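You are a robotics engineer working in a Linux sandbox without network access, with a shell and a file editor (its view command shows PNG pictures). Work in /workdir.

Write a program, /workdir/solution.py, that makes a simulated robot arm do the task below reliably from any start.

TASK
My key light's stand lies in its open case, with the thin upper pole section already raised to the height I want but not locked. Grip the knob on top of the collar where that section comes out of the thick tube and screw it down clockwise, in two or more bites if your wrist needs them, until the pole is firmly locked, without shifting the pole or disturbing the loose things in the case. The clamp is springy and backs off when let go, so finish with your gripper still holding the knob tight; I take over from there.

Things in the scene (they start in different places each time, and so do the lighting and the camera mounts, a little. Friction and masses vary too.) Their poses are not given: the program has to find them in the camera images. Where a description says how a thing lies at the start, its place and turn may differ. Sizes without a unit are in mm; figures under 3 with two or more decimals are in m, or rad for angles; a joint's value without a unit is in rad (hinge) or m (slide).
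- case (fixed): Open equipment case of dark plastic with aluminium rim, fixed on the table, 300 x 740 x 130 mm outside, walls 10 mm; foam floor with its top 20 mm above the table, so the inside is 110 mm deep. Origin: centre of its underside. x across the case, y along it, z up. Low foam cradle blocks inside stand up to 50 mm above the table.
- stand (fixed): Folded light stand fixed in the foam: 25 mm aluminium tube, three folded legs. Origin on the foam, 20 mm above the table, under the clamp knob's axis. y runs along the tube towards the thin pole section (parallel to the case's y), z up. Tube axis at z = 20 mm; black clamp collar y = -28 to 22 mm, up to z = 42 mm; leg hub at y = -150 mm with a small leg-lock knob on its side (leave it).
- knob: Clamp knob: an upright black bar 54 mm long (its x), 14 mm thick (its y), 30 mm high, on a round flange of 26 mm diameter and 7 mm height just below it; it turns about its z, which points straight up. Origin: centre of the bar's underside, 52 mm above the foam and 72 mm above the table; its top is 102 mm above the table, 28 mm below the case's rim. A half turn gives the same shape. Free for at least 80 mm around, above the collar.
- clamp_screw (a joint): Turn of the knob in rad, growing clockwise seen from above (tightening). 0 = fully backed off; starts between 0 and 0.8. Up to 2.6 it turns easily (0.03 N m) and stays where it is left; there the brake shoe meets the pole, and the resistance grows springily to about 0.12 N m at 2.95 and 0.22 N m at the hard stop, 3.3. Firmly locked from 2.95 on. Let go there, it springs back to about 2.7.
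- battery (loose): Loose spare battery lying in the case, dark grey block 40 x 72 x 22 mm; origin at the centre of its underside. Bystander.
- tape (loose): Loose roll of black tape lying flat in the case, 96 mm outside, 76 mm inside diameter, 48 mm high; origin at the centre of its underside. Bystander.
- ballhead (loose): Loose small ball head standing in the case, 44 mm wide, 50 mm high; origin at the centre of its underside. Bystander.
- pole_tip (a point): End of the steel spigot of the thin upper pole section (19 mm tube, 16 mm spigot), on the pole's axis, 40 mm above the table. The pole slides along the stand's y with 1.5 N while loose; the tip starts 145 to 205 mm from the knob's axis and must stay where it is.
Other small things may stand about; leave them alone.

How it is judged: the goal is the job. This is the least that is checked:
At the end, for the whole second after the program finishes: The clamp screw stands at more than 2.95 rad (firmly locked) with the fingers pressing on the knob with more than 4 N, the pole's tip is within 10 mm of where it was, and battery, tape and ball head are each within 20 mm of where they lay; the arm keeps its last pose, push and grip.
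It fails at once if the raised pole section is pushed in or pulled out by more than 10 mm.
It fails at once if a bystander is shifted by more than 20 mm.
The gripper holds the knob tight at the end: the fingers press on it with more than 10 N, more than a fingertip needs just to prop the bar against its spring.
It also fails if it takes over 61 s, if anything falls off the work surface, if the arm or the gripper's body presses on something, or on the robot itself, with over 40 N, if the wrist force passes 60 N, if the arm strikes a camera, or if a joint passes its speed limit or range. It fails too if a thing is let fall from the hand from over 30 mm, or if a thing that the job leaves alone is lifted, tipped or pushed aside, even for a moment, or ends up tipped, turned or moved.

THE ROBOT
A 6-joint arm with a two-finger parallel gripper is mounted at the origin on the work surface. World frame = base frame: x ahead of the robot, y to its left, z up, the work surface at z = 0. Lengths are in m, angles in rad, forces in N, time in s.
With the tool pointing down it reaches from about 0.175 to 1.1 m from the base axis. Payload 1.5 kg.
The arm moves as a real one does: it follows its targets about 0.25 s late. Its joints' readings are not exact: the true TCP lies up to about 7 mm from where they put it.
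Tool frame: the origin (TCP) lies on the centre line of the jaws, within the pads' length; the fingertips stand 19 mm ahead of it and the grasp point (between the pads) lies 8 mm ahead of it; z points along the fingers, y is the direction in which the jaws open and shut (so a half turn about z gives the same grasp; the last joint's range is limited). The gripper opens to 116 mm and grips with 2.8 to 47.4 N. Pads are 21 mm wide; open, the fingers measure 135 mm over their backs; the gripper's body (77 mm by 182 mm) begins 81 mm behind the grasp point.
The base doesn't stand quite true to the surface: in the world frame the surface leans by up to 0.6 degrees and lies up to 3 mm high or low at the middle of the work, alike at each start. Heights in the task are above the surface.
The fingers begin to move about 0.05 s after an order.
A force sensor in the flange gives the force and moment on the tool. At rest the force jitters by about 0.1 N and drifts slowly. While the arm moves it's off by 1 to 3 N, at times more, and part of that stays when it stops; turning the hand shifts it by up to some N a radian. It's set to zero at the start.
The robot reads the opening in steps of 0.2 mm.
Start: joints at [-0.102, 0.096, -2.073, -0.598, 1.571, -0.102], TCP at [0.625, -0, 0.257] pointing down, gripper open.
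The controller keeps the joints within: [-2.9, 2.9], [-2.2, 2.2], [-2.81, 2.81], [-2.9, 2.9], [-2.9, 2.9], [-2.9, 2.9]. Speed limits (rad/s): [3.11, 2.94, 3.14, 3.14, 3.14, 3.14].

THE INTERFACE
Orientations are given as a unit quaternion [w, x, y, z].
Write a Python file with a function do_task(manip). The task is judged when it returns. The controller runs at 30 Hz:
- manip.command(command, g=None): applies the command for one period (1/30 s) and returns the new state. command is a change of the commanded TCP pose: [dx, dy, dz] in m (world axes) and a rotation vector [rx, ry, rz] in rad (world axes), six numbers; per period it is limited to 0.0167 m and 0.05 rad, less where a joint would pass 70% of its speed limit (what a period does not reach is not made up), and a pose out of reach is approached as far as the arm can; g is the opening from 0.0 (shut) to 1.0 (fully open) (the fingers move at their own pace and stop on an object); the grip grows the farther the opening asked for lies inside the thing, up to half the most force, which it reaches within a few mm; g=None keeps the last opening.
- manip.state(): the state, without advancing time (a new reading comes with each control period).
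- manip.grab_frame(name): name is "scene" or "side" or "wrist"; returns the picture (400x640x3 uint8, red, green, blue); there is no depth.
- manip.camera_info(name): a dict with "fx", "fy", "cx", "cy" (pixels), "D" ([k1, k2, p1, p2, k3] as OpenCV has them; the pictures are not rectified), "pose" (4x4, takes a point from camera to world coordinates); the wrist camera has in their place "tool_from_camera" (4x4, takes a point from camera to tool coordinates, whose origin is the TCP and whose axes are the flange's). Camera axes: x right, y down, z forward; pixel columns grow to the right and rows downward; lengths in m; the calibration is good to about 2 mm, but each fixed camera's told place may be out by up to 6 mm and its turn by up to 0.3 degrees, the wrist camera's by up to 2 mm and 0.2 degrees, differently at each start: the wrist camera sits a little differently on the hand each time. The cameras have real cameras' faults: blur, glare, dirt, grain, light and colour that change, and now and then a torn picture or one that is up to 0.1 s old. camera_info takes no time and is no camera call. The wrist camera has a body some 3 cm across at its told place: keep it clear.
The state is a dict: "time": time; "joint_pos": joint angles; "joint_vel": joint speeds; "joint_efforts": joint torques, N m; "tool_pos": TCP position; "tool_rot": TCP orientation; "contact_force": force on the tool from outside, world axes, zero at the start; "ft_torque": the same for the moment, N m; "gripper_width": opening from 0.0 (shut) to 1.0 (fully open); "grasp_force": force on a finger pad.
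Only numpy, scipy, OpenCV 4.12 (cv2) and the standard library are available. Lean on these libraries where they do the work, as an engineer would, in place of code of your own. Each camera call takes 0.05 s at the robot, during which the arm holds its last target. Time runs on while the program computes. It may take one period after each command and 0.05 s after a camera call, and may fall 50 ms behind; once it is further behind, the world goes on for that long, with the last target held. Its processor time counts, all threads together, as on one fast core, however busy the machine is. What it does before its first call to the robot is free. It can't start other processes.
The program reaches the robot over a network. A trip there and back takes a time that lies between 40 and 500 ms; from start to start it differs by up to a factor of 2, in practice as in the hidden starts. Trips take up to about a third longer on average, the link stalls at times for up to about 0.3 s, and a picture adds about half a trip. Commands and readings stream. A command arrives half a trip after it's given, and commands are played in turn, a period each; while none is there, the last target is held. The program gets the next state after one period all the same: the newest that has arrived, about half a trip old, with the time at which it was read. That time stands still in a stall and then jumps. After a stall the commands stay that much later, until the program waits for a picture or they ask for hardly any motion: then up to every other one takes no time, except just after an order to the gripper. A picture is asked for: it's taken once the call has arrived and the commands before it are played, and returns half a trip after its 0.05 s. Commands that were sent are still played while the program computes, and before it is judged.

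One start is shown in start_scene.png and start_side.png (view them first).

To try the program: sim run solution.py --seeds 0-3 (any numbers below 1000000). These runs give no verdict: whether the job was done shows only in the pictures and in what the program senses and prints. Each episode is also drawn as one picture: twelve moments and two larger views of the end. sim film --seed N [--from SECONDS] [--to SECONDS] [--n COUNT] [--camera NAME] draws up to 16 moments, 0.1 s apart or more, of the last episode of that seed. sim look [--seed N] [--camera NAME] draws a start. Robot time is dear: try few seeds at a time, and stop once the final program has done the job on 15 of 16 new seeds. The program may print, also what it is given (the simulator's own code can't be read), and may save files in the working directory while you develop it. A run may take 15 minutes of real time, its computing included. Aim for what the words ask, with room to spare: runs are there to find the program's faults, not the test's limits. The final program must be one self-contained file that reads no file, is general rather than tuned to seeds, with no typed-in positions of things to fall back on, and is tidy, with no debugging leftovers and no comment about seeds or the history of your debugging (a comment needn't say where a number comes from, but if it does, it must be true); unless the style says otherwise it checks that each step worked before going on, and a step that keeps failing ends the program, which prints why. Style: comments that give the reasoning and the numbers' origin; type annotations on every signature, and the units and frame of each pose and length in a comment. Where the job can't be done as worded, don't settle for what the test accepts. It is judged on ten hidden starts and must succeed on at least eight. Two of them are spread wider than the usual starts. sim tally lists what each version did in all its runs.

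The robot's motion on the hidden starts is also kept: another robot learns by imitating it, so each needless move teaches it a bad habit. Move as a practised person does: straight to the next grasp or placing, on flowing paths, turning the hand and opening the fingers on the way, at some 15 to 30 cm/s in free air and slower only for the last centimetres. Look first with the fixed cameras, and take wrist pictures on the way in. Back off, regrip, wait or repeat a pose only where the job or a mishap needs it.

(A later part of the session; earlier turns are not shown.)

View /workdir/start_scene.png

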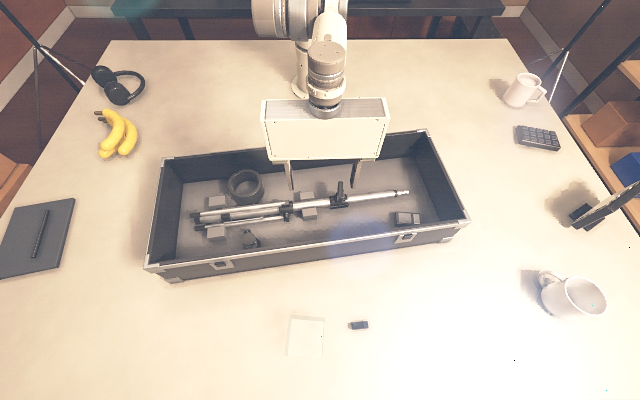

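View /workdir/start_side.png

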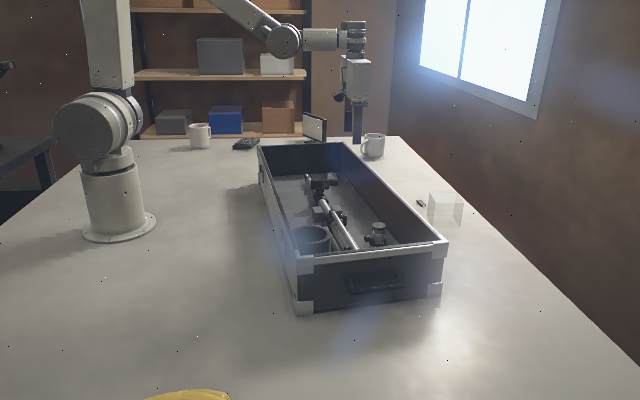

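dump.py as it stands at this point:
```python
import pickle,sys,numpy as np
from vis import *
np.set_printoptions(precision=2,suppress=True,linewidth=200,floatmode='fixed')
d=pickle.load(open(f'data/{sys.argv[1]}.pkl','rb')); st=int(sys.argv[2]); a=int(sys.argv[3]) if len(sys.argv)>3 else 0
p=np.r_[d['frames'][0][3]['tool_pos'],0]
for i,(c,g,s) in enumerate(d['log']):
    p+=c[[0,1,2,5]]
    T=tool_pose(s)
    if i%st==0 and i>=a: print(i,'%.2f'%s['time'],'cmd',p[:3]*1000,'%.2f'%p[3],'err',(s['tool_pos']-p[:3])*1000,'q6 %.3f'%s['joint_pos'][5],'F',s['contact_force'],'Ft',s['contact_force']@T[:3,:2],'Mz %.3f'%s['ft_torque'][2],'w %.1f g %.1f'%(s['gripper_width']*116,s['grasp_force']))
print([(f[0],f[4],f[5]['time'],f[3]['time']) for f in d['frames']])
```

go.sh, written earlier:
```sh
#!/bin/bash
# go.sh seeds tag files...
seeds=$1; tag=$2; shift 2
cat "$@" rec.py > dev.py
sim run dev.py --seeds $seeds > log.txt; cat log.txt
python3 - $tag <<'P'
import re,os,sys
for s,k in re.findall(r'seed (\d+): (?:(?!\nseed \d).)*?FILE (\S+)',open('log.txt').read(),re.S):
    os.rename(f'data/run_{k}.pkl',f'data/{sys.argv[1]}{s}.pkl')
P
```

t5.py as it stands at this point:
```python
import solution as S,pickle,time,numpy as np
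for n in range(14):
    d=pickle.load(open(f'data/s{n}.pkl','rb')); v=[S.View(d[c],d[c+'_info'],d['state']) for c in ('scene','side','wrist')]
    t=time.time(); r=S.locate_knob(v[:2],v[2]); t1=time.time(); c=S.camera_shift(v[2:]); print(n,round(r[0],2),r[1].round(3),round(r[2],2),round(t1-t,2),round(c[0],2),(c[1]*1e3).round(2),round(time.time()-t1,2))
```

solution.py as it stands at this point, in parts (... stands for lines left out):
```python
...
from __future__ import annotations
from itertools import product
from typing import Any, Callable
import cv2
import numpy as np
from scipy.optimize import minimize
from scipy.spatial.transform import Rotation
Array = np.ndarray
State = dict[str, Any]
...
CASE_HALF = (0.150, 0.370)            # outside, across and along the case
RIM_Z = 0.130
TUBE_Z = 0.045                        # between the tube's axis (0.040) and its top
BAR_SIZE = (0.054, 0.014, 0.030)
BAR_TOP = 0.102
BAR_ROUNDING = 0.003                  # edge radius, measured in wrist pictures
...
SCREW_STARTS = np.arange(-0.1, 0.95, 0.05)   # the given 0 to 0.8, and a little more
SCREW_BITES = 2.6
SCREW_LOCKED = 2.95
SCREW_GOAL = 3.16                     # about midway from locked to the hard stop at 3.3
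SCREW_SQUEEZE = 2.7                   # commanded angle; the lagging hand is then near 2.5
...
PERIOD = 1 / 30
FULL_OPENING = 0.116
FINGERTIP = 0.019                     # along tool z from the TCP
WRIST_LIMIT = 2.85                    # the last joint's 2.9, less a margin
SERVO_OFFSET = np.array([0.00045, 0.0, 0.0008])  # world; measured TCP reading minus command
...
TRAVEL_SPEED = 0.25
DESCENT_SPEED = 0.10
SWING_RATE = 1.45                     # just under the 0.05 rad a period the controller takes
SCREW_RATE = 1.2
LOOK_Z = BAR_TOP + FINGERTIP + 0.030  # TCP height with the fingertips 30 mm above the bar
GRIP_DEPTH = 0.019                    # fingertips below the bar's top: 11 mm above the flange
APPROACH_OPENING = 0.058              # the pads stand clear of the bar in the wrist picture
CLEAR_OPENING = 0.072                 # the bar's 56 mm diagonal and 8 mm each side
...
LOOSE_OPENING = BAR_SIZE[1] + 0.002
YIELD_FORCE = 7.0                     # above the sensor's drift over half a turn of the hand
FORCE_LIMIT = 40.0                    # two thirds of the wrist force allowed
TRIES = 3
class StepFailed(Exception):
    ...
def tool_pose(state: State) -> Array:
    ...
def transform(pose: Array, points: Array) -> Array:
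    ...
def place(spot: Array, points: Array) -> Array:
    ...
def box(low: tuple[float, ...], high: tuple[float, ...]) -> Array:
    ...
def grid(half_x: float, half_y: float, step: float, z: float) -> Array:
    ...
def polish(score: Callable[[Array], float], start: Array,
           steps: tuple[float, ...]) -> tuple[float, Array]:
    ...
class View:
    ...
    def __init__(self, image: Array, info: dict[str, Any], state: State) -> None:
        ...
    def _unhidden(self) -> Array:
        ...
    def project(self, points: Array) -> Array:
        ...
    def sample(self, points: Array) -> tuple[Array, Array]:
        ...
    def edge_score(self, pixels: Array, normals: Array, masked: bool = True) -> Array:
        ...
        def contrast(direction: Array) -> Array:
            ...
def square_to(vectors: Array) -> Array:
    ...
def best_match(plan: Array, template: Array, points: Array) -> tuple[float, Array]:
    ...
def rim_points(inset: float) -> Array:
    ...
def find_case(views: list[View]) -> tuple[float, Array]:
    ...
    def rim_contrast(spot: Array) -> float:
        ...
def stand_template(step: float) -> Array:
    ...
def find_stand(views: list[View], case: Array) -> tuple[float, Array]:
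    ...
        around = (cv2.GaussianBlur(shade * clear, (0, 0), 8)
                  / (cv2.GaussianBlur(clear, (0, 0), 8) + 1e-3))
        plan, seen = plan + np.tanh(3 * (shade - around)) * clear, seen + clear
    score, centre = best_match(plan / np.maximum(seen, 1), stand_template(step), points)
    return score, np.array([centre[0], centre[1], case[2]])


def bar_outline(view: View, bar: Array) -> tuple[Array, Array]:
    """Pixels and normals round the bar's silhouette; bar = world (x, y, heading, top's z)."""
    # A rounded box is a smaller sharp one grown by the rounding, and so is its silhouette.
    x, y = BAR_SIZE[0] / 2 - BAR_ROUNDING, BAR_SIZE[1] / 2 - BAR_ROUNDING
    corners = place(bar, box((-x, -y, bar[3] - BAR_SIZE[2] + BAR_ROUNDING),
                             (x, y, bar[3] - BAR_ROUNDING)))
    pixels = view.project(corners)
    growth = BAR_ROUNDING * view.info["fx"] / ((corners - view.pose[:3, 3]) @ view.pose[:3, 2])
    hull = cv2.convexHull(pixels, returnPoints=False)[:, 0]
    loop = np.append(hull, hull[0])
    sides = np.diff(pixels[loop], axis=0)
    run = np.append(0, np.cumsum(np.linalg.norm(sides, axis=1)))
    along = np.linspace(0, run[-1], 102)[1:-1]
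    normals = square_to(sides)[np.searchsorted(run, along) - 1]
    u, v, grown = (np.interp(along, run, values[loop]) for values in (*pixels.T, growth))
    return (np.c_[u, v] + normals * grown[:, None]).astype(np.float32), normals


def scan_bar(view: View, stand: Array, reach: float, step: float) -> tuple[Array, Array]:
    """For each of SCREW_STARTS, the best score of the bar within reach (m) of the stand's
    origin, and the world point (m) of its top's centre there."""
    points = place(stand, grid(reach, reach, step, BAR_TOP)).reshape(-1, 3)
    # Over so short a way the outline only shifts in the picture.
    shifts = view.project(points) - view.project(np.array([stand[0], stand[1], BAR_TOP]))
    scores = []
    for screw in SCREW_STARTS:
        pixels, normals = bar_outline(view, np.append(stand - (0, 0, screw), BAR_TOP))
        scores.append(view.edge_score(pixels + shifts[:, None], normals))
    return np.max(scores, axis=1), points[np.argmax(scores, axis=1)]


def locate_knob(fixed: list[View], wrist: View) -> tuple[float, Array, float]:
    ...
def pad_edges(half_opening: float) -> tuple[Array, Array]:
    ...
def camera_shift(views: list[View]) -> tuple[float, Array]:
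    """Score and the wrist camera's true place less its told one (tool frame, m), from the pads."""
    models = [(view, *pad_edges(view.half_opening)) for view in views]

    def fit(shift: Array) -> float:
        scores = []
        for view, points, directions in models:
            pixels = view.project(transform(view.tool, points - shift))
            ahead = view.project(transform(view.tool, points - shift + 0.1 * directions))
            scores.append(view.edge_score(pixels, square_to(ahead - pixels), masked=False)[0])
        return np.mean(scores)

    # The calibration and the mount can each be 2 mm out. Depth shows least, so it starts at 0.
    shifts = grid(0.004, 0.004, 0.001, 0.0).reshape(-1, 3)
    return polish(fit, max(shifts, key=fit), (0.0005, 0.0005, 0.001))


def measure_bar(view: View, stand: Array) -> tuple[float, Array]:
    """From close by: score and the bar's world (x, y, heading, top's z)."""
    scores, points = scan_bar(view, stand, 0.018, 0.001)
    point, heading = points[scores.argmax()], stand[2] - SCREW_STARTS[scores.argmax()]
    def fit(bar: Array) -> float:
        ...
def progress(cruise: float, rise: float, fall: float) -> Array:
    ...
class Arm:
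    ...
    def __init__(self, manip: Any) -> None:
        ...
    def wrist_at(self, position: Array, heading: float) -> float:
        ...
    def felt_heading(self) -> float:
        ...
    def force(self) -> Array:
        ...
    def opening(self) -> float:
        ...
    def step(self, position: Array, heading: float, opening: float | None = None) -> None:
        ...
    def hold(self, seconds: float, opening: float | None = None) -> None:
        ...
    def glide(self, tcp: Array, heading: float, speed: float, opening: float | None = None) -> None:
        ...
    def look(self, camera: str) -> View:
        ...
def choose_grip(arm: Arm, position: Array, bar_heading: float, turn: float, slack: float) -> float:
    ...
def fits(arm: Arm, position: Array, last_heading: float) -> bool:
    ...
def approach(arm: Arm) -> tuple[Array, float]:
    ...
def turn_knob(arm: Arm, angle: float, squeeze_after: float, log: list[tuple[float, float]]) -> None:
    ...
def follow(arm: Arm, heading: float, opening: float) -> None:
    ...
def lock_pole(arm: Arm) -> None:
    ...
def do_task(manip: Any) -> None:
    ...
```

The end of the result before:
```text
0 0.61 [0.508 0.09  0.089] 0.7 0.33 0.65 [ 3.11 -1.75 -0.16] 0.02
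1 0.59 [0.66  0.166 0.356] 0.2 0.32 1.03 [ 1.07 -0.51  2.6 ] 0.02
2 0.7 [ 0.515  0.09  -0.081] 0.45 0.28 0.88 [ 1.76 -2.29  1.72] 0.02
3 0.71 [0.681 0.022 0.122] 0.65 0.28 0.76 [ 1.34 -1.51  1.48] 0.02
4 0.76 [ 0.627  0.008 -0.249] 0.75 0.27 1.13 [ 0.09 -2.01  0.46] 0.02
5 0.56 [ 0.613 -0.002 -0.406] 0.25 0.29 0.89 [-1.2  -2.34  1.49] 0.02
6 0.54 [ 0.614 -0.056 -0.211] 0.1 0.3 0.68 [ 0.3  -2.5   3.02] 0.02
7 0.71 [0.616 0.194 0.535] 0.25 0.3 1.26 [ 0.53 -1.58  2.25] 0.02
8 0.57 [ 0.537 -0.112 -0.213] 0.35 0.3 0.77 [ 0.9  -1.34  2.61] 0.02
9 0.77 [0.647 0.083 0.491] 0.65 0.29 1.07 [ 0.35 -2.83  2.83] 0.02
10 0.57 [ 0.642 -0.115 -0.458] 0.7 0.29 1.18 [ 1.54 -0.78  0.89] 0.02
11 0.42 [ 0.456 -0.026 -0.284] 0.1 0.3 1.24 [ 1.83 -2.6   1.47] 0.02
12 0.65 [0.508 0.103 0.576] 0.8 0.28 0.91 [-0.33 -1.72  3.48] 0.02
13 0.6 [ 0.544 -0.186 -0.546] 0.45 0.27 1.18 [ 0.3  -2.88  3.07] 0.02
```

```bash
cd /workdir; python3 - <<'E'
s=open('solution.py').read()
s=s.replace("""    # The calibration and the mount can each be 2 mm out. Depth shows least, so it starts at 0.
    shifts = grid(0.004, 0.004, 0.001, 0.0).reshape(-1, 3)
    return polish(fit, max(shifts, key=fit), (0.0005, 0.0005, 0.001))
""","""    # The calibration and the mount can each be 2 mm out, so up to 4 mm is searched.
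    starts = [max(grid(0.004, 0.004, 0.001, z).reshape(-1, 3), key=fit)
              for z in (-0.002, 0.001, 0.003)]
    return max((polish(fit, start, (0.0005, 0.0005, 0.001)) for start in starts),
               key=lambda result: result[0])
""")
open('solution.py','w').write(s)
E
python3 t5.py | cut -c40-; ./go.sh 2,3,5,8 c solution.py
```

```text
7 [ 1.58 -2.61  2.57] 0.05
3 [ 1.   -0.48  2.62] 0.05
0.88 [ 1.81 -2.24  1.66] 0.06
22 [ 0.34 -2.02  2.82] 0.06
 1.13 [ 0.03 -2.03  0.45] 0.06
 0.89 [-1.27 -2.34  1.53] 0.05
0.68 [ 0.25 -2.47  3.05] 0.05
26 [ 0.52 -1.52  2.24] 0.05
 0.77 [ 0.91 -1.36  2.7 ] 0.05
07 [ 0.39 -2.84  2.81] 0.05
1.18 [ 1.47 -0.82  1.  ] 0.05
1.24 [ 1.88 -2.63  1.38] 0.05
91 [-0.31 -1.74  3.5 ] 0.06
 1.18 [ 0.44 -3.01  3.19] 0.05
seed 2: ran (11.18 s, 0.55 s of it while the program computed)
  peaks (forces smoothed over 0.04 s; joint_speed as a share of its limit): {'wrist_N': 7.56, 'joint_speed': 0.44}
  printed:
    far 0.7 [ 0.5149  0.0895 -0.081 ] 0.45 2.61
    near 0.79 [ 1.97 -2.28  1.92] 0.88 [ 0.5149  0.088  -0.4857  0.093 ] 0.4
    end [ 0.9 -4.6  5.2] 0.6292172191981966 0.014057576279951734 24.10422295331955
    FILE 1799217983477_9848
seed 3: ran (11.12 s, 0.56 s of it while the program computed)
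  peaks (forces smoothed over 0.04 s; joint_speed as a share of its limit): {'wrist_N': 9.85, 'joint_speed': 0.46}
  printed:
    far 0.71 [0.6806 0.022  0.1222] 0.65 2.61
    near 1.11 [ 0.36 -1.95  2.84] 0.94 [ 0.6815  0.0218 -0.472   0.0922] 0.59
    end [ 3.8 -3.8  0.6] 0.596706448548129 0.014057576279951734 24.063954949378967
    FILE 1799217982944_9850
seed 5: ran (11.28 s, 0.57 s of it while the program computed)
  peaks (forces smoothed over 0.04 s; joint_speed as a share of its limit): {'wrist_N': 27.53, 'joint_speed': 0.46}
  printed:
    far 0.56 [ 0.6125 -0.0023 -0.4061] 0.25 2.49
    near 1.08 [-1.13 -2.44  1.06] 0.86 [ 0.6156 -0.0013 -0.6244  0.097 ] 0.22
    end [-0.2 10.2  2.5] 0.5782209803610293 0.014057576279951734 23.93734484910965
    FILE 1799217983489_9849
seed 8: ran (13.88 s, 0.53 s of it while the program computed)
  peaks (forces smoothed over 0.04 s; joint_speed as a share of its limit): {'wrist_N': 10.09, 'joint_speed': 0.46}
  printed:
    far 0.57 [ 0.5374 -0.1125 -0.2129] 0.35 -0.56
    near 0.95 [ 0.98 -1.29  2.61] 0.95 [ 0.5317 -0.1104 -0.6074  0.0954] 0.39
    end [-12.9   8.3   4.9] 0.6561997988944164 0.014057576279951734 24.113906621932983
    FILE 1799217985044_9847
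seed 2 drawn, picture: /workdir/pics/film_22_2.png
seed 3 drawn, picture: /workdir/pics/film_22_3.png
seed 5 drawn, picture: /workdir/pics/film_22_5.png
seed 8 drawn, picture: /workdir/pics/film_22_8.png
4 run
```

```bash
cd /workdir; cat > plot.py <<'E'
import pickle,sys,numpy as np,cv2
from solution import tool_pose
def panel(t,ys,lo,hi,title,W=480,H=170,ticks=()):
    im=np.full((H,W,3),255,np.uint8); X=lambda t_:((t_-t.min())/(np.ptp(t)+1e-9)*(W-1)); Y=lambda y:(H-1)*(hi-np.clip(y,lo,hi))/(hi-lo)
    for k in ticks: cv2.line(im,(0,int(Y(k))),(W,int(Y(k))),(215,215,215)); cv2.putText(im,str(k),(0,int(Y(k))),0,.35,(90,90,90))
    for k in np.arange(np.ceil(t.min()),t.max()): cv2.line(im,(int(X(k)),0),(int(X(k)),H),(230,230,230)); cv2.putText(im,str(int(k)),(int(X(k)),H-2),0,.35,(90,90,90))
    for y,c in zip(ys,[(0,0,255),(0,160,0),(255,0,0),(0,0,0)]): cv2.polylines(im,[np.c_[X(t),Y(y)].astype(np.int32)],False,c,1,cv2.LINE_AA)
    cv2.putText(im,title,(40,12),0,.45,(0,0,0)); cv2.rectangle(im,(0,0),(W-1,H-1),(0,0,0)); return im
rows=[]
for n in sys.argv[1:]:
    d=pickle.load(open(f'data/{n}.pkl','rb')); i0=d['frames'][3][4]; L=d['log']
    p=(d['frames'][0][3]['tool_pos']+np.cumsum([c[:3] for c,_,_ in L],0))[i0:]; S=[s for _,_,s in L][i0:]; A=lambda k:np.array([s[k] for s in S]); t=A('time')
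    rows.append(np.hstack([panel(t,A('contact_force').T,-30,30,n+' F',ticks=(-20,-10,0,10,20)),panel(t,(A('tool_pos')-p[-1]).T*1e3,-3,3,'m - p_end',ticks=(-2,-1,0,1,2)),panel(t,(p-p[-1]).T*1e3,-3,3,'p - p_end',ticks=(-2,-1,0,1,2),W=300),
      panel(t,[A('ft_torque')[:,2],A('grasp_force')/50,A('gripper_width')*116/100,A('joint_pos')[:,5]/8+.35],-.05,.75,'Mz, grip/50, w/100, q6',ticks=(0,.2,.4,.6))]))
cv2.imwrite('m.png',np.vstack(rows))
E
python3 plot.py c2 c3 c5 c8
```

View /workdir/m.png

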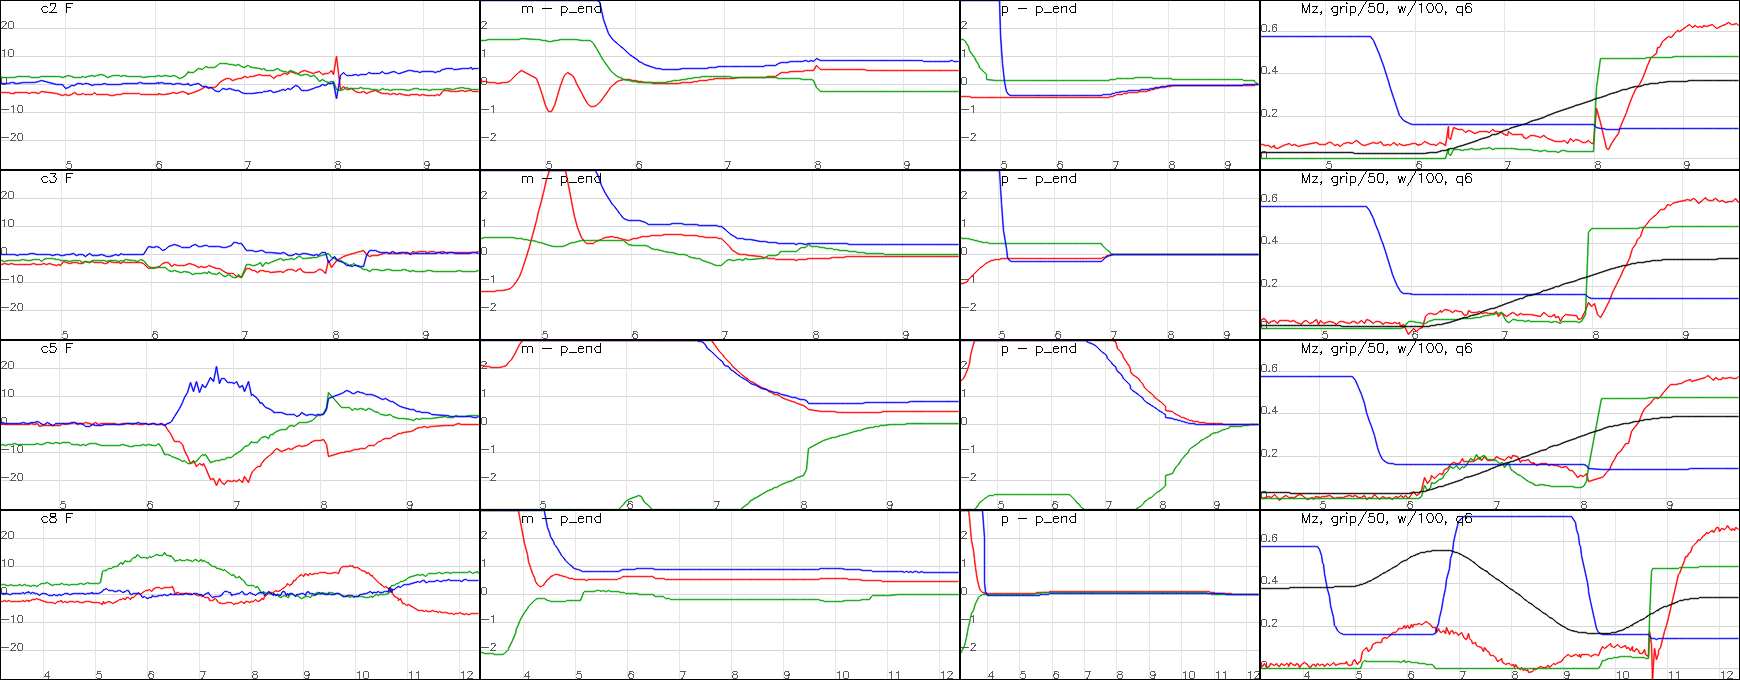

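```bash
cd /workdir; cat > t6.py <<'E'
import solution as S,pickle,time,numpy as np,sys,cv2
ims=[]
for n in sys.argv[1:]:
    d=pickle.load(open(f'data/{n}.pkl','rb')); F=d['frames']; v=[S.View(f[1],f[2],f[3]) for f in F[:4]]
    _,stand,screw=S.locate_knob(v[:2],v[2]); ps,sh=S.camera_shift(v[2:4]); w=v[3]; w.pose[:3,3]+=w.tool[:3,:3]@sh
    sc,bar=S.measure_bar(w,stand); m=d['log'][-1][2]['tool_pos']
    e=(m[:2]-bar[:2])*1e3; et=e@w.tool[:2,:2]
    print(n,round(sc,2),bar.round(4),'end-vision world',e.round(2),'tool',et.round(2),'vel',np.abs(F[3][3]['joint_vel']).max().round(4))
    px,_=S.bar_outline(w,bar); c0=px.mean(0); k=3.6
    im=cv2.warpAffine(F[3][1],np.array([[k,0,150-k*c0[0]],[0,k,225-k*c0[1]]]),(300,450),flags=cv2.INTER_CUBIC); im=cv2.convertScaleAbs(im,alpha=120/(im.mean()+1))
    for q in ((px-c0)*k+(150,225))[::2]: cv2.circle(im,tuple(np.rint(q).astype(int)),1,(255,0,0),-1)
    cv2.putText(im,n,(5,20),0,.6,(255,255,0)); ims.append(im)
while len(ims)%6: ims.append(ims[0]*0)
cv2.imwrite('m.png',np.vstack([np.hstack(ims[i:i+6]) for i in range(0,len(ims),6)])[...,::-1])
E
python3 t6.py c2 c3 c5 c8 b9; python3 dump.py c5 4 100
```

View /workdir/m.png

```text
c2 0.88 [ 0.5149  0.088  -0.4857  0.093 ] end-vision world [ 0.52 -0.38] tool [-0.64 -0.06] vel 0.0424
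c3 0.94 [ 0.6815  0.0218 -0.472   0.0922] end-vision world [-0.37 -0.38] tool [ 0.12 -0.51] vel 0.0453
c5 0.86 [ 0.6156 -0.0013 -0.6244  0.097 ] end-vision world [-4.67  2.52] tool [ 5.24 -0.87] vel 0.0334
c8 0.95 [ 0.5317 -0.1104 -0.6074  0.0954] end-vision world [-0.05  0.01] tool [-0.05  0.02] vel 0.0305
b9 0.82 [ 0.6469  0.0816 -0.1289  0.0916] end-vision world [ 1.3  -0.71] tool [1.31 0.69] vel 0.0106
100 5.23 cmd [615.20  -1.29  96.15] 2.52 err [-0.08 -1.33 15.95] q6 -2.614 F [ 0.39 -7.28  0.27] Ft [-4.64 -5.63] Mz 0.004 w 57.9 g 0.0
104 5.38 cmd [615.20  -1.29  96.15] 2.52 err [-0.12 -1.32  6.73] q6 -2.619 F [-0.12 -6.91 -0.14] Ft [-3.98 -5.65] Mz 0.011 w 57.8 g 0.0
108 5.51 cmd [615.20  -1.29  96.15] 2.52 err [ 0.15 -1.35  3.01] q6 -2.622 F [ 0.29 -7.52  0.12] Ft [-4.65 -5.91] Mz 0.013 w 44.8 g 0.0
112 5.62 cmd [615.20  -1.29  96.15] 2.52 err [ 0.51 -1.39  2.11] q6 -2.623 F [ 0.23 -7.48 -0.02] Ft [-4.58 -5.92] Mz 0.017 w 29.8 g 0.0
116 5.77 cmd [615.20  -1.29  96.15] 2.47 err [ 0.64 -1.35  1.63] q6 -2.623 F [ 0.23 -7.61  0.20] Ft [-4.65 -6.03] Mz -0.001 w 17.1 g 0.0
120 5.91 cmd [615.20  -1.29  96.15] 2.36 err [ 0.58 -0.54  1.24] q6 -2.623 F [ 0.01 -7.39  0.56] Ft [-4.34 -5.99] Mz 0.007 w 16.1 g 0.0
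124 6.03 cmd [615.20  -1.29  96.15] 2.20 err [ 0.52 -0.16  1.04] q6 -2.609 F [-0.05 -7.17  0.15] Ft [-4.23 -5.78] Mz -0.001 w 16.0 g 0.0
128 6.17 cmd [615.20  -1.29  96.15] 2.04 err [ 0.50 -0.08  0.93] q6 -2.547 F [ 0.11 -8.20  0.27] Ft [-5.36 -6.20] Mz 0.036 w 16.0 g 0.5
132 6.29 cmd [615.20  -1.29  96.15] 1.88 err [ 0.45 -0.51  0.91] q6 -2.448 F [ -3.99 -11.54   1.09] Ft [ -5.50 -10.90] Mz 0.109 w 16.1 g 3.7
136 6.44 cmd [615.15  -1.49  96.16] 1.72 err [ 0.18 -0.71  0.76] q6 -2.294 F [ -9.34 -12.89   9.47] Ft [ -5.13 -15.10] Mz 0.135 w 16.1 g 5.6
140 6.58 cmd [615.02  -1.76  96.12] 1.56 err [-0.04 -0.53  0.59] q6 -2.144 F [-14.80 -13.00  15.19] Ft [ -5.00 -19.11] Mz 0.166 w 16.1 g 7.7
144 6.68 cmd [614.79  -1.92  96.01] 1.40 err [-0.17 -0.29  0.44] q6 -2.019 F [-15.28 -10.83  13.31] Ft [ -5.11 -18.07] Mz 0.174 w 16.1 g 7.5
148 6.84 cmd [614.50  -2.06  95.83] 1.25 err [-0.44 -0.33  0.22] q6 -1.837 F [-19.07 -12.95  14.67] Ft [ -9.81 -20.95] Mz 0.195 w 16.1 g 9.3
152 6.97 cmd [614.13  -2.18  95.60] 1.09 err [-0.62 -0.19  0.09] q6 -1.681 F [-20.28 -11.56  15.01] Ft [-11.55 -20.38] Mz 0.180 w 16.1 g 9.2
156 7.11 cmd [613.69  -2.22  95.30] 0.93 err [-0.69 -0.00  0.03] q6 -1.523 F [-20.45  -8.80  13.84] Ft [-11.90 -18.91] Mz 0.183 w 16.1 g 8.6
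160 7.22 cmd [613.23  -2.19  94.98] 0.77 err [-0.64  0.18  0.02] q6 -1.385 F [-16.75  -6.52  10.53] Ft [-11.13 -14.20] Mz 0.203 w 16.1 g 6.7
164 7.37 cmd [612.80  -2.07  94.66] 0.61 err [-0.59  0.42  0.02] q6 -1.216 F [-12.09  -4.09   6.20] Ft [-9.07 -9.03] Mz 0.178 w 16.1 g 4.5
168 7.47 cmd [612.40  -1.89  94.36] 0.45 err [-0.40  0.46  0.16] q6 -1.097 F [-9.63 -3.27  4.38] Ft [-8.03 -6.28] Mz 0.170 w 16.1 g 3.4
172 7.64 cmd [612.07  -1.69  94.10] 0.29 err [-0.36  0.55  0.20] q6 -0.888 F [-8.64 -0.81  3.45] Ft [-6.71 -5.53] Mz 0.155 w 16.1 g 3.0
176 7.76 cmd [611.76  -1.47  93.88] 0.13 err [-0.22  0.51  0.31] q6 -0.749 F [-7.58  0.85  3.32] Ft [-5.57 -5.23] Mz 0.151 w 16.1 g 2.8
180 7.91 cmd [611.50  -1.27  93.69] -0.01 err [-0.16  0.51  0.37] q6 -0.570 F [-6.07  1.42  3.52] Ft [-4.81 -3.99] Mz 0.134 w 16.1 g 2.7
184 8.04 cmd [611.27  -1.07  93.53] -0.14 err [-0.07  0.47  0.44] q6 -0.411 F [-5.35  3.95  3.39] Ft [-3.93 -5.38] Mz 0.104 w 16.1 g 2.7
188 8.10 cmd [611.06  -0.71  93.38] -0.25 err [-0.01  1.06  0.46] q6 -0.343 F [-11.48  11.34   9.26] Ft [ -8.51 -13.77] Mz 0.081 w 14.1 g 7.3
192 8.30 cmd [610.89  -0.30  93.26] -0.33 err [0.09 0.97 0.58] q6 -0.124 F [-9.71  5.95 12.06] Ft [-9.63 -6.19] Mz 0.124 w 13.9 g 23.7
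196 8.43 cmd [610.76   0.05  93.18] -0.38 err [0.20 0.73 0.65] q6 -0.027 F [-8.73  5.45 11.62] Ft [-9.15 -4.80] Mz 0.214 w 13.9 g 23.7
200 8.56 cmd [610.68   0.32  93.13] -0.41 err [0.29 0.57 0.71] q6 0.054 F [-7.40  5.65 10.50] Ft [-8.23 -4.45] Mz 0.260 w 13.9 g 23.7
204 8.69 cmd [610.62   0.53  93.10] -0.42 err [0.34 0.46 0.75] q6 0.138 F [-6.01  3.47  9.19] Ft [-6.68 -1.96] Mz 0.385 w 13.9 g 23.7
208 8.83 cmd [610.58   0.71  93.09] -0.42 err [0.38 0.40 0.78] q6 0.212 F [-4.29  2.98  8.24] Ft [-5.01 -1.52] Mz 0.463 w 13.9 g 23.8
212 8.93 cmd [610.56   0.85  93.08] -0.42 err [0.41 0.30 0.79] q6 0.251 F [-3.25  2.14  6.52] Ft [-3.80 -0.89] Mz 0.483 w 13.9 g 23.8
216 9.11 cmd [610.55   0.97  93.08] -0.42 err [0.43 0.25 0.81] q6 0.293 F [-1.55  2.00  4.70] Ft [-2.20 -1.25] Mz 0.541 w 13.9 g 23.9
220 9.24 cmd [610.54   1.05  93.08] -0.42 err [0.44 0.17 0.81] q6 0.309 F [-0.90  2.19  4.22] Ft [-1.70 -1.65] Mz 0.559 w 13.9 g 23.9
224 9.28 cmd [610.54   1.11  93.08] -0.42 err [0.44 0.12 0.81] q6 0.312 F [-0.70  2.24  3.61] Ft [-1.55 -1.77] Mz 0.551 w 14.1 g 23.9
228 9.51 cmd [610.53   1.16  93.09] -0.42 err [0.44 0.09 0.81] q6 0.319 F [-0.23  2.61  3.00] Ft [-1.28 -2.29] Mz 0.571 w 14.1 g 23.9
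232 9.63 cmd [610.53   1.19  93.09] -0.42 err [0.44 0.06 0.81] q6 0.320 F [-0.03  2.85  2.71] Ft [-1.19 -2.59] Mz 0.563 w 14.1 g 23.9
236 9.78 cmd [610.53   1.20  93.09] -0.42 err [0.45 0.04 0.81] q6 0.321 F [-0.16  3.25  2.52] Ft [-1.48 -2.89] Mz 0.566 w 14.1 g 23.9
[('scene', 0, 0.0, 0.4167), ('side', 0, 0.4167, 0.6833), ('wrist', 0, 0.6833, 0.9417), ('wrist', 72, 3.65, 4.0)]
```

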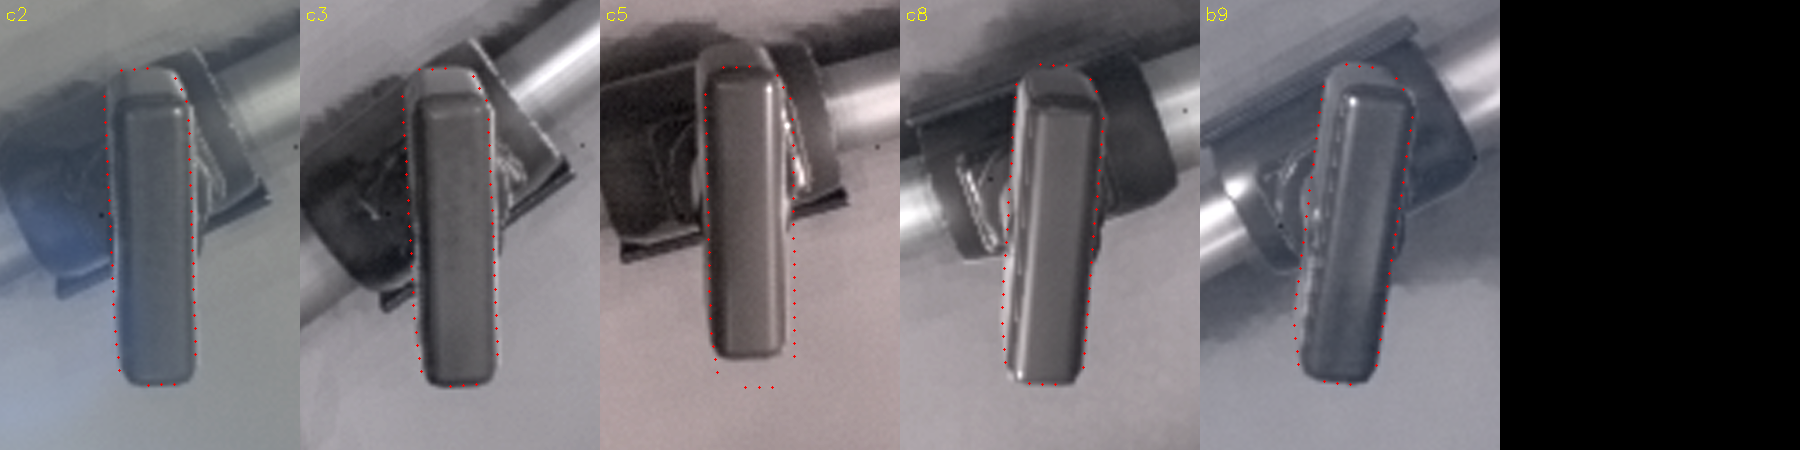

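```bash
cd /workdir; python3 - <<'E'
s=open('solution.py').read()
s=s.replace("""    run = np.append(0, np.cumsum(np.linalg.norm(sides, axis=1)))
""","""    # No side weighs more than 20 pixels' worth, or the long sides would outvote the two ends,
    # which alone place the bar along its length.
    run = np.append(0, np.cumsum(np.minimum(np.linalg.norm(sides, axis=1), 20)))
""")
open('solution.py','w').write(s)
E
python3 t6.py c2 c3 c5 c8 b9 b3 a3 a9; cat > t7.py <<'E'
import solution as S,pickle,time,numpy as np,sys,cv2
for n in sys.argv[1:]:
    d=pickle.load(open(f'data/{n}.pkl','rb')); F=d['frames']; v=[S.View(f[1],f[2],f[3]) for f in F[:4]]
    _,stand,screw=S.locate_knob(v[:2],v[2]); ps,sh=S.camera_shift(v[2:4]); w=v[3]; w.pose[:3,3]+=w.tool[:3,:3]@sh
    sc,bar=S.measure_bar(w,stand)
    # rival peaks along the bar, and false places
    pts=S.place(bar,S.grid(.012,.004,.0005,bar[3])).reshape(-1,3); px,no=S.bar_outline(w,bar); e=w.edge_score(px+(w.project(pts)-w.project(bar[[0,1,3]]))[:,None],no)
    riv=e[np.linalg.norm(pts[:,:2]-bar[:2],axis=1)>.002].max()
    fl=[S.measure_bar(w,np.r_[S.place(stand,np.array([x,y,0]))[:2],stand[2]])[0] for x,y in ((0,-.15),(0,-.08),(0,-.04),(0,.04),(0,.1),(.04,0),(-.04,0),(.03,-.08))]
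    L=[s for _,_,s in d['log']]; J=np.array([s['joint_pos'] for s in L]); M=np.array([s['ft_torque'][2] for s in L]); h=J[:,0]-J[:,5]; s=(stand[2]-h); s+=np.pi*round((3.16-s[-1])/np.pi)
    k=np.flatnonzero(s<2.3)[-1]; 
    print(n,'score %.2f rival %.2f false %.2f'%(sc,riv,max(fl)),'s_end %.2f'%s[-1],np.interp(np.arange(2.4,3.2,.1),s[k:],M[k:]).round(2))
print(np.array([pickle.load(open(f'data/s{n}.pkl','rb'))['state']['tool_pos'] for n in range(14)]).std(0)*1e3)
E
python3 t7.py c2 c3 c5 c8 b9; python3 t5.py
```

View /workdir/m.png

```text
c2 0.83 [ 0.5144  0.0883 -0.4874  0.0953] end-vision world [ 0.98 -0.6 ] tool [-1.15 -0.01] vel 0.0424
c3 0.89 [ 0.6816  0.0237 -0.503   0.0948] end-vision world [-0.47 -2.3 ] tool [-0.77 -2.21] vel 0.0453
c5 0.92 [ 6.116e-01  1.000e-04 -6.047e-01  9.420e-02] end-vision world [-0.58  1.1 ] tool [1.13 0.52] vel 0.0334
c8 0.87 [ 0.5317 -0.1104 -0.6095  0.0956] end-vision world [-0.03 -0.02] tool [-0.02  0.03] vel 0.0305
b9 0.78 [ 0.6473  0.0817 -0.1222  0.0931] end-vision world [ 0.88 -0.85] tool [0.9  0.83] vel 0.0106
b3 0.93 [ 0.6826  0.0229 -0.4695  0.0938] end-vision world [-1.54 -2.22] tool [ 0.32 -2.69] vel 0.0186
a3 0.9 [ 0.6823  0.0227 -0.4671  0.0964] end-vision world [ 0.6  -2.25] tool [-1.6  -1.69] vel 0.0644
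a9 0.76 [ 0.6486  0.0832 -0.1424  0.0945] end-vision world [ 0.63 -4.36] tool [1.33 4.2 ] vel 0.0507
c2 score 0.83 rival 0.69 false 0.30 s_end 3.16 [0.08 0.22 0.07 0.09 0.17 0.3  0.41 0.56 0.63]
c3 score 0.89 rival 0.76 false 0.38 s_end 3.16 [0.05 0.12 0.09 0.08 0.18 0.29 0.41 0.54 0.6 ]
c5 score 0.92 rival 0.69 false 0.51 s_end 3.16 [0.11 0.08 0.09 0.11 0.2  0.27 0.41 0.5  0.58]
c8 score 0.87 rival 0.60 false 0.33 s_end 3.16 [0.06 0.14 0.07 0.1  0.19 0.31 0.45 0.59 0.66]
b9 score 0.78 rival 0.51 false 0.48 s_end 3.26 [0.08 0.06 0.07 0.1  0.18 0.31 0.43 0.58 0.68]
[0.00101595 0.0014207  0.00179669]
0 0.61 [0.508 0.09  0.089] 0.7 0.3 0.97 [ 1.58 -2.61  2.57] 0.05
1 0.59 [0.66  0.166 0.356] 0.25 0.26 1.03 [ 1.   -0.48  2.62] 0.05
2 0.7 [ 0.515  0.09  -0.081] 0.4 0.25 0.88 [ 1.81 -2.24  1.66] 0.04
3 0.71 [0.681 0.022 0.122] 0.6 0.28 1.22 [ 0.34 -2.02  2.82] 0.06
4 0.76 [ 0.627  0.008 -0.249] 0.75 0.28 1.13 [ 0.03 -2.03  0.45] 0.06
5 0.56 [ 0.613 -0.002 -0.406] 0.25 0.26 0.89 [-1.27 -2.34  1.53] 0.05
6 0.54 [ 0.614 -0.056 -0.211] 0.1 0.28 0.68 [ 0.25 -2.47  3.05] 0.06
7 0.71 [0.616 0.194 0.535] 0.25 0.25 1.26 [ 0.52 -1.52  2.24] 0.05
8 0.57 [ 0.537 -0.112 -0.213] 0.35 0.25 0.77 [ 0.91 -1.36  2.7 ] 0.05
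9 0.77 [0.647 0.083 0.491] 0.55 0.25 1.07 [ 0.39 -2.84  2.81] 0.05
10 0.57 [ 0.642 -0.115 -0.458] 0.7 0.28 1.18 [ 1.47 -0.82  1.  ] 0.05
11 0.42 [ 0.456 -0.026 -0.284] 0.1 0.29 1.24 [ 1.88 -2.63  1.38] 0.06
12 0.65 [0.508 0.103 0.576] 0.8 0.29 0.91 [-0.31 -1.74  3.5 ] 0.05
13 0.6 [ 0.544 -0.186 -0.546] 0.45 0.3 1.18 [ 0.44 -3.01  3.19] 0.05
```

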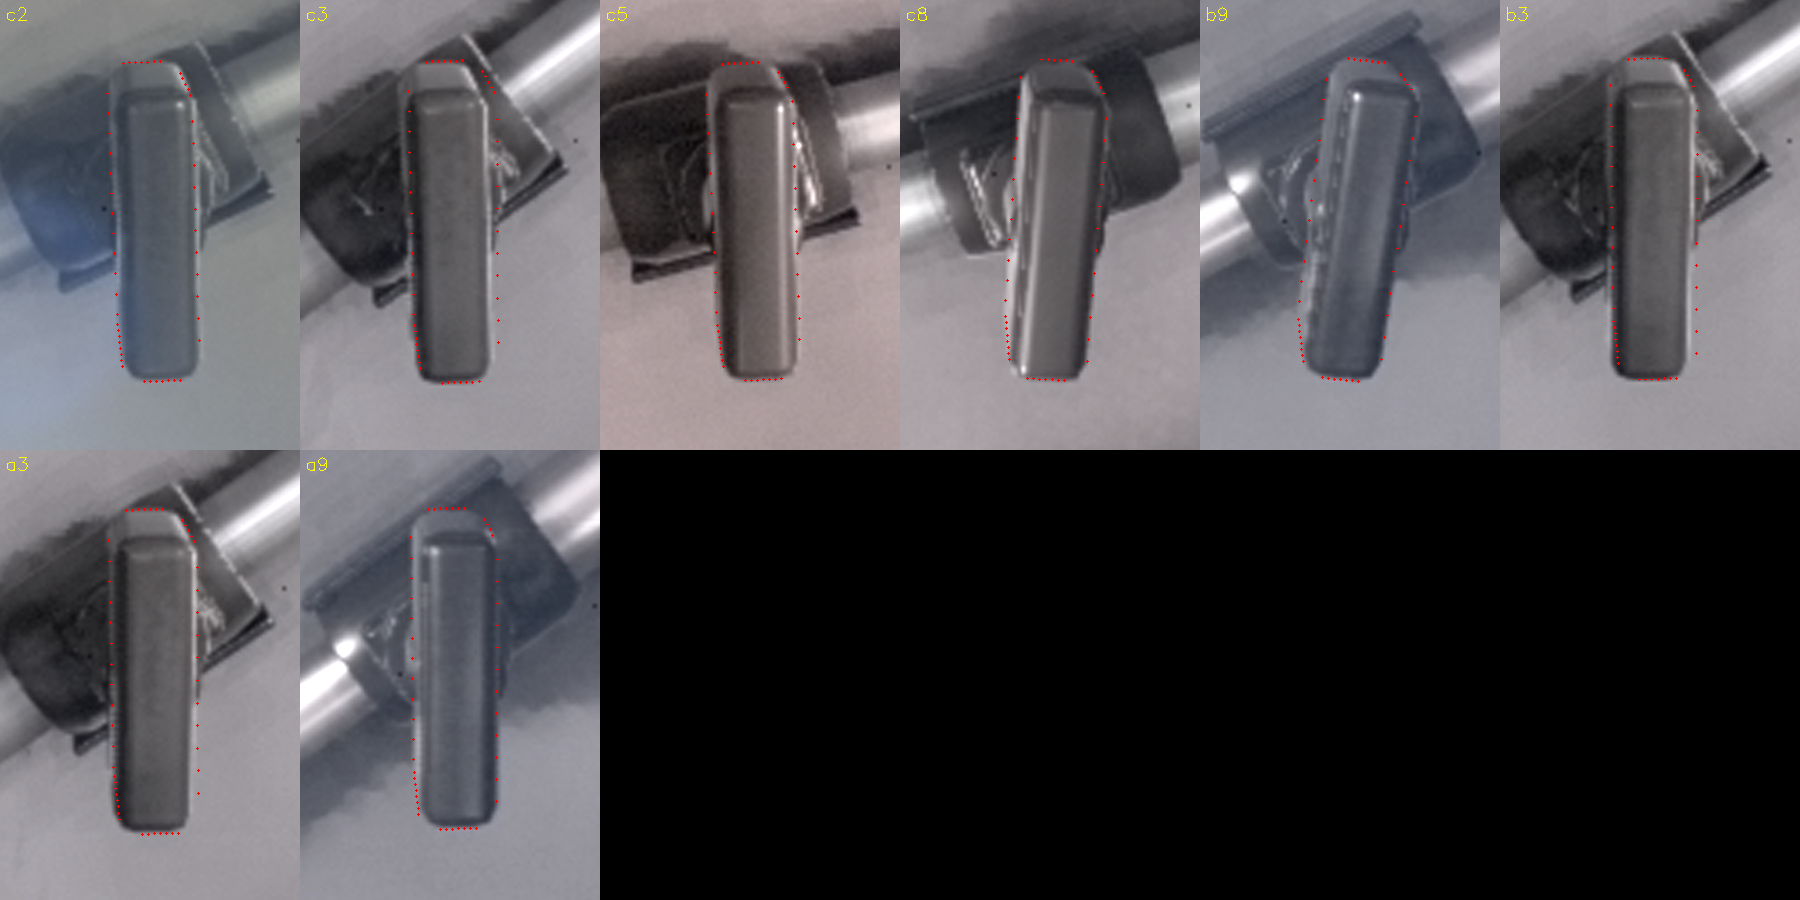

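```bash
cd /workdir; python3 - <<'E'
s=open('solution.py').read()
a=s.index("def bar_outline"); b=s.index("def scan_bar")
s=s[:a]+'''def silhouette(view: View, bar: Array, height: float) -> tuple[Array, Array]:
    """Pixels and normals round the top height (m) of the bar at world (x, y, heading, top's z)."""
    # A rounded box is a smaller sharp one grown by the rounding, and so is its silhouette.
    x, y = BAR_SIZE[0] / 2 - BAR_ROUNDING, BAR_SIZE[1] / 2 - BAR_ROUNDING
    corners = place(bar, box((-x, -y, bar[3] - height + BAR_ROUNDING),
                             (x, y, bar[3] - BAR_ROUNDING)))
    pixels = view.project(corners)
    growth = BAR_ROUNDING * view.info["fx"] / ((corners - view.pose[:3, 3]) @ view.pose[:3, 2])
    hull = cv2.convexHull(pixels, returnPoints=False)[:, 0]
    loop = np.append(hull, hull[0])
    sides = np.diff(pixels[loop], axis=0)
    # No side weighs more than 30 pixels' worth, or the long sides would outvote the two ends,
    # which alone place the bar along its length.
    run = np.append(0, np.cumsum(np.minimum(np.linalg.norm(sides, axis=1), 30)))
    along = np.linspace(0, run[-1], 62)[1:-1]
    normals = square_to(sides)[np.searchsorted(run, along) - 1]
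    u, v, grown = (np.interp(along, run, values[loop]) for values in (*pixels.T, growth))
    return (np.c_[u, v] + normals * grown[:, None]).astype(np.float32), normals


def bar_outline(view: View, bar: Array) -> tuple[Array, Array]:
    """Pixels and normals of the edges of the bar at world (x, y, heading, top's z): round the
    whole of it, and round its top, because its glossy flanks often mirror the foam and vanish."""
    whole, top = silhouette(view, bar, BAR_SIZE[2]), silhouette(view, bar, 2 * BAR_ROUNDING)
    return np.vstack([whole[0], top[0]]), np.vstack([whole[1], top[1]])


'''+s[b:]
open('solution.py','w').write(s)
E
python3 t6.py c2 c3 c5 c8 b9 b3; python3 t7.py c2 c3 c5 c8 b9; python3 t5.py
echo "SCREW_GOAL=3.6" > ov.py; ./go.sh 4 h solution.py ov.py; python3 - <<'E'
import pickle,numpy as np
L=[s for _,_,s in pickle.load(open('data/h4.pkl','rb'))['log']]; q=L[-1]['joint_pos'][5]
for s in L[-62::2]: print('%.3f Mz %.2f w %.1f g %.1f'%(3.6+s['joint_pos'][5]-q,s['ft_torque'][2],s['gripper_width']*116,s['grasp_force']))
E
```

View /workdir/m.png

```text
c2 0.87 [ 0.5145  0.0881 -0.4854  0.0946] end-vision world [ 0.94 -0.4 ] tool [-1.01  0.14] vel 0.0424
c3 0.92 [ 0.6817  0.0228 -0.4723  0.0942] end-vision world [-0.6  -1.39] tool [-0.19 -1.51] vel 0.0453
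c5 0.86 [ 6.112e-01  2.000e-04 -6.133e-01  9.610e-02] end-vision world [-0.22  1.  ] tool [0.79 0.65] vel 0.0334
c8 0.93 [ 0.5314 -0.1106 -0.6341  0.0961] end-vision world [0.26 0.19] tool [ 0.12 -0.3 ] vel 0.0305
b9 0.75 [ 0.6482  0.0816 -0.1291  0.0935] end-vision world [ 0.04 -0.72] tool [0.05 0.72] vel 0.0106
b3 0.93 [ 0.6821  0.0227 -0.474   0.0952] end-vision world [-1.02 -2.06] tool [-0.07 -2.3 ] vel 0.0186
c2 score 0.87 rival 0.69 false 0.40 s_end 3.16 [0.08 0.22 0.07 0.09 0.17 0.3  0.41 0.56 0.63]
c3 score 0.92 rival 0.67 false 0.36 s_end 3.16 [0.05 0.12 0.09 0.08 0.18 0.29 0.41 0.54 0.6 ]
c5 score 0.86 rival 0.67 false 0.44 s_end 3.16 [0.11 0.08 0.09 0.11 0.2  0.27 0.41 0.5  0.58]
c8 score 0.93 rival 0.78 false 0.44 s_end 3.16 [0.06 0.14 0.07 0.1  0.19 0.31 0.45 0.59 0.66]
b9 score 0.75 rival 0.67 false 0.46 s_end 3.26 [0.08 0.06 0.07 0.1  0.18 0.31 0.43 0.58 0.68]
[0.00101595 0.0014207  0.00179669]
0 0.61 [0.508 0.09  0.089] 0.75 0.34 0.97 [ 1.58 -2.61  2.57] 0.05
1 0.59 [0.66  0.166 0.356] 0.25 0.31 1.03 [ 1.   -0.48  2.62] 0.06
2 0.7 [ 0.515  0.09  -0.081] 0.4 0.33 0.88 [ 1.81 -2.24  1.66] 0.05
3 0.71 [0.681 0.022 0.122] 0.55 0.33 1.22 [ 0.34 -2.02  2.82] 0.06
4 0.76 [ 0.627  0.008 -0.249] 0.75 0.31 1.13 [ 0.03 -2.03  0.45] 0.05
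5 0.56 [ 0.613 -0.002 -0.406] 0.25 0.32 0.89 [-1.27 -2.34  1.53] 0.05
6 0.54 [ 0.614 -0.056 -0.211] 0.1 0.33 0.68 [ 0.25 -2.47  3.05] 0.05
7 0.71 [0.616 0.194 0.535] 0.25 0.34 1.26 [ 0.52 -1.52  2.24] 0.05
8 0.57 [ 0.537 -0.112 -0.213] 0.35 0.34 0.77 [ 0.91 -1.36  2.7 ] 0.05
9 0.77 [0.647 0.083 0.491] 0.6 0.32 1.07 [ 0.39 -2.84  2.81] 0.05
10 0.57 [ 0.642 -0.115 -0.458] 0.7 0.32 1.18 [ 1.47 -0.82  1.  ] 0.05
11 0.42 [ 0.456 -0.026 -0.284] 0.1 0.31 1.24 [ 1.88 -2.63  1.38] 0.05
12 0.65 [0.508 0.103 0.576] 0.8 0.32 0.91 [-0.31 -1.74  3.5 ] 0.05
13 0.6 [ 0.544 -0.186 -0.546] 0.45 0.32 1.18 [ 0.44 -3.01  3.19] 0.05
seed 4: ran (10.74 s, 0.57 s of it while the program computed)
  peaks (forces smoothed over 0.04 s; joint_speed as a share of its limit): {'wrist_N': 9.66, 'joint_speed': 0.46}
  printed:
    far 0.76 [ 0.6266  0.0082 -0.2489] 0.75 2.14
    near 1.08 [ 0.01 -2.03  0.51] 0.92 [ 0.629   0.0084 -1.0023  0.0931] 0.75
    end [-7.  -3.5 -0.3] 1.189720253751283 0.018996724702637476 33.89093972351134
    FILE 1799218140715_12603
seed 4 drawn, picture: /workdir/pics/film_23_4.png
1 run
2.438 Mz 0.07 w 16.0 g 1.8
2.497 Mz 0.14 w 15.2 g 3.9
2.606 Mz 0.10 w 13.9 g 23.7
2.676 Mz 0.07 w 13.9 g 23.7
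2.754 Mz 0.12 w 13.9 g 23.7
2.843 Mz 0.20 w 13.9 g 23.7
2.901 Mz 0.27 w 13.9 g 23.7
2.987 Mz 0.35 w 13.9 g 23.7
3.071 Mz 0.45 w 14.1 g 23.8
3.134 Mz 0.52 w 14.1 g 23.9
3.193 Mz 0.60 w 14.1 g 24.0
3.265 Mz 0.66 w 14.2 g 24.2
3.331 Mz 0.71 w 14.4 g 24.8
3.383 Mz 0.77 w 14.8 g 25.5
3.429 Mz 0.83 w 15.4 g 26.6
3.468 Mz 0.90 w 16.1 g 28.0
3.498 Mz 0.88 w 16.7 g 28.4
3.528 Mz 0.96 w 17.5 g 29.7
3.550 Mz 1.10 w 17.9 g 31.8
3.564 Mz 1.12 w 18.0 g 32.4
3.576 Mz 1.11 w 18.4 g 32.4
3.584 Mz 1.13 w 18.6 g 32.9
3.590 Mz 1.11 w 18.8 g 32.6
3.594 Mz 1.19 w 18.8 g 33.8
3.597 Mz 1.12 w 18.8 g 32.9
3.598 Mz 1.16 w 18.8 g 33.3
3.599 Mz 1.16 w 19.0 g 33.6
3.599 Mz 1.18 w 19.0 g 33.7
3.600 Mz 1.18 w 19.0 g 33.8
3.600 Mz 1.19 w 19.0 g 33.9
3.600 Mz 1.19 w 19.0 g 33.9
```

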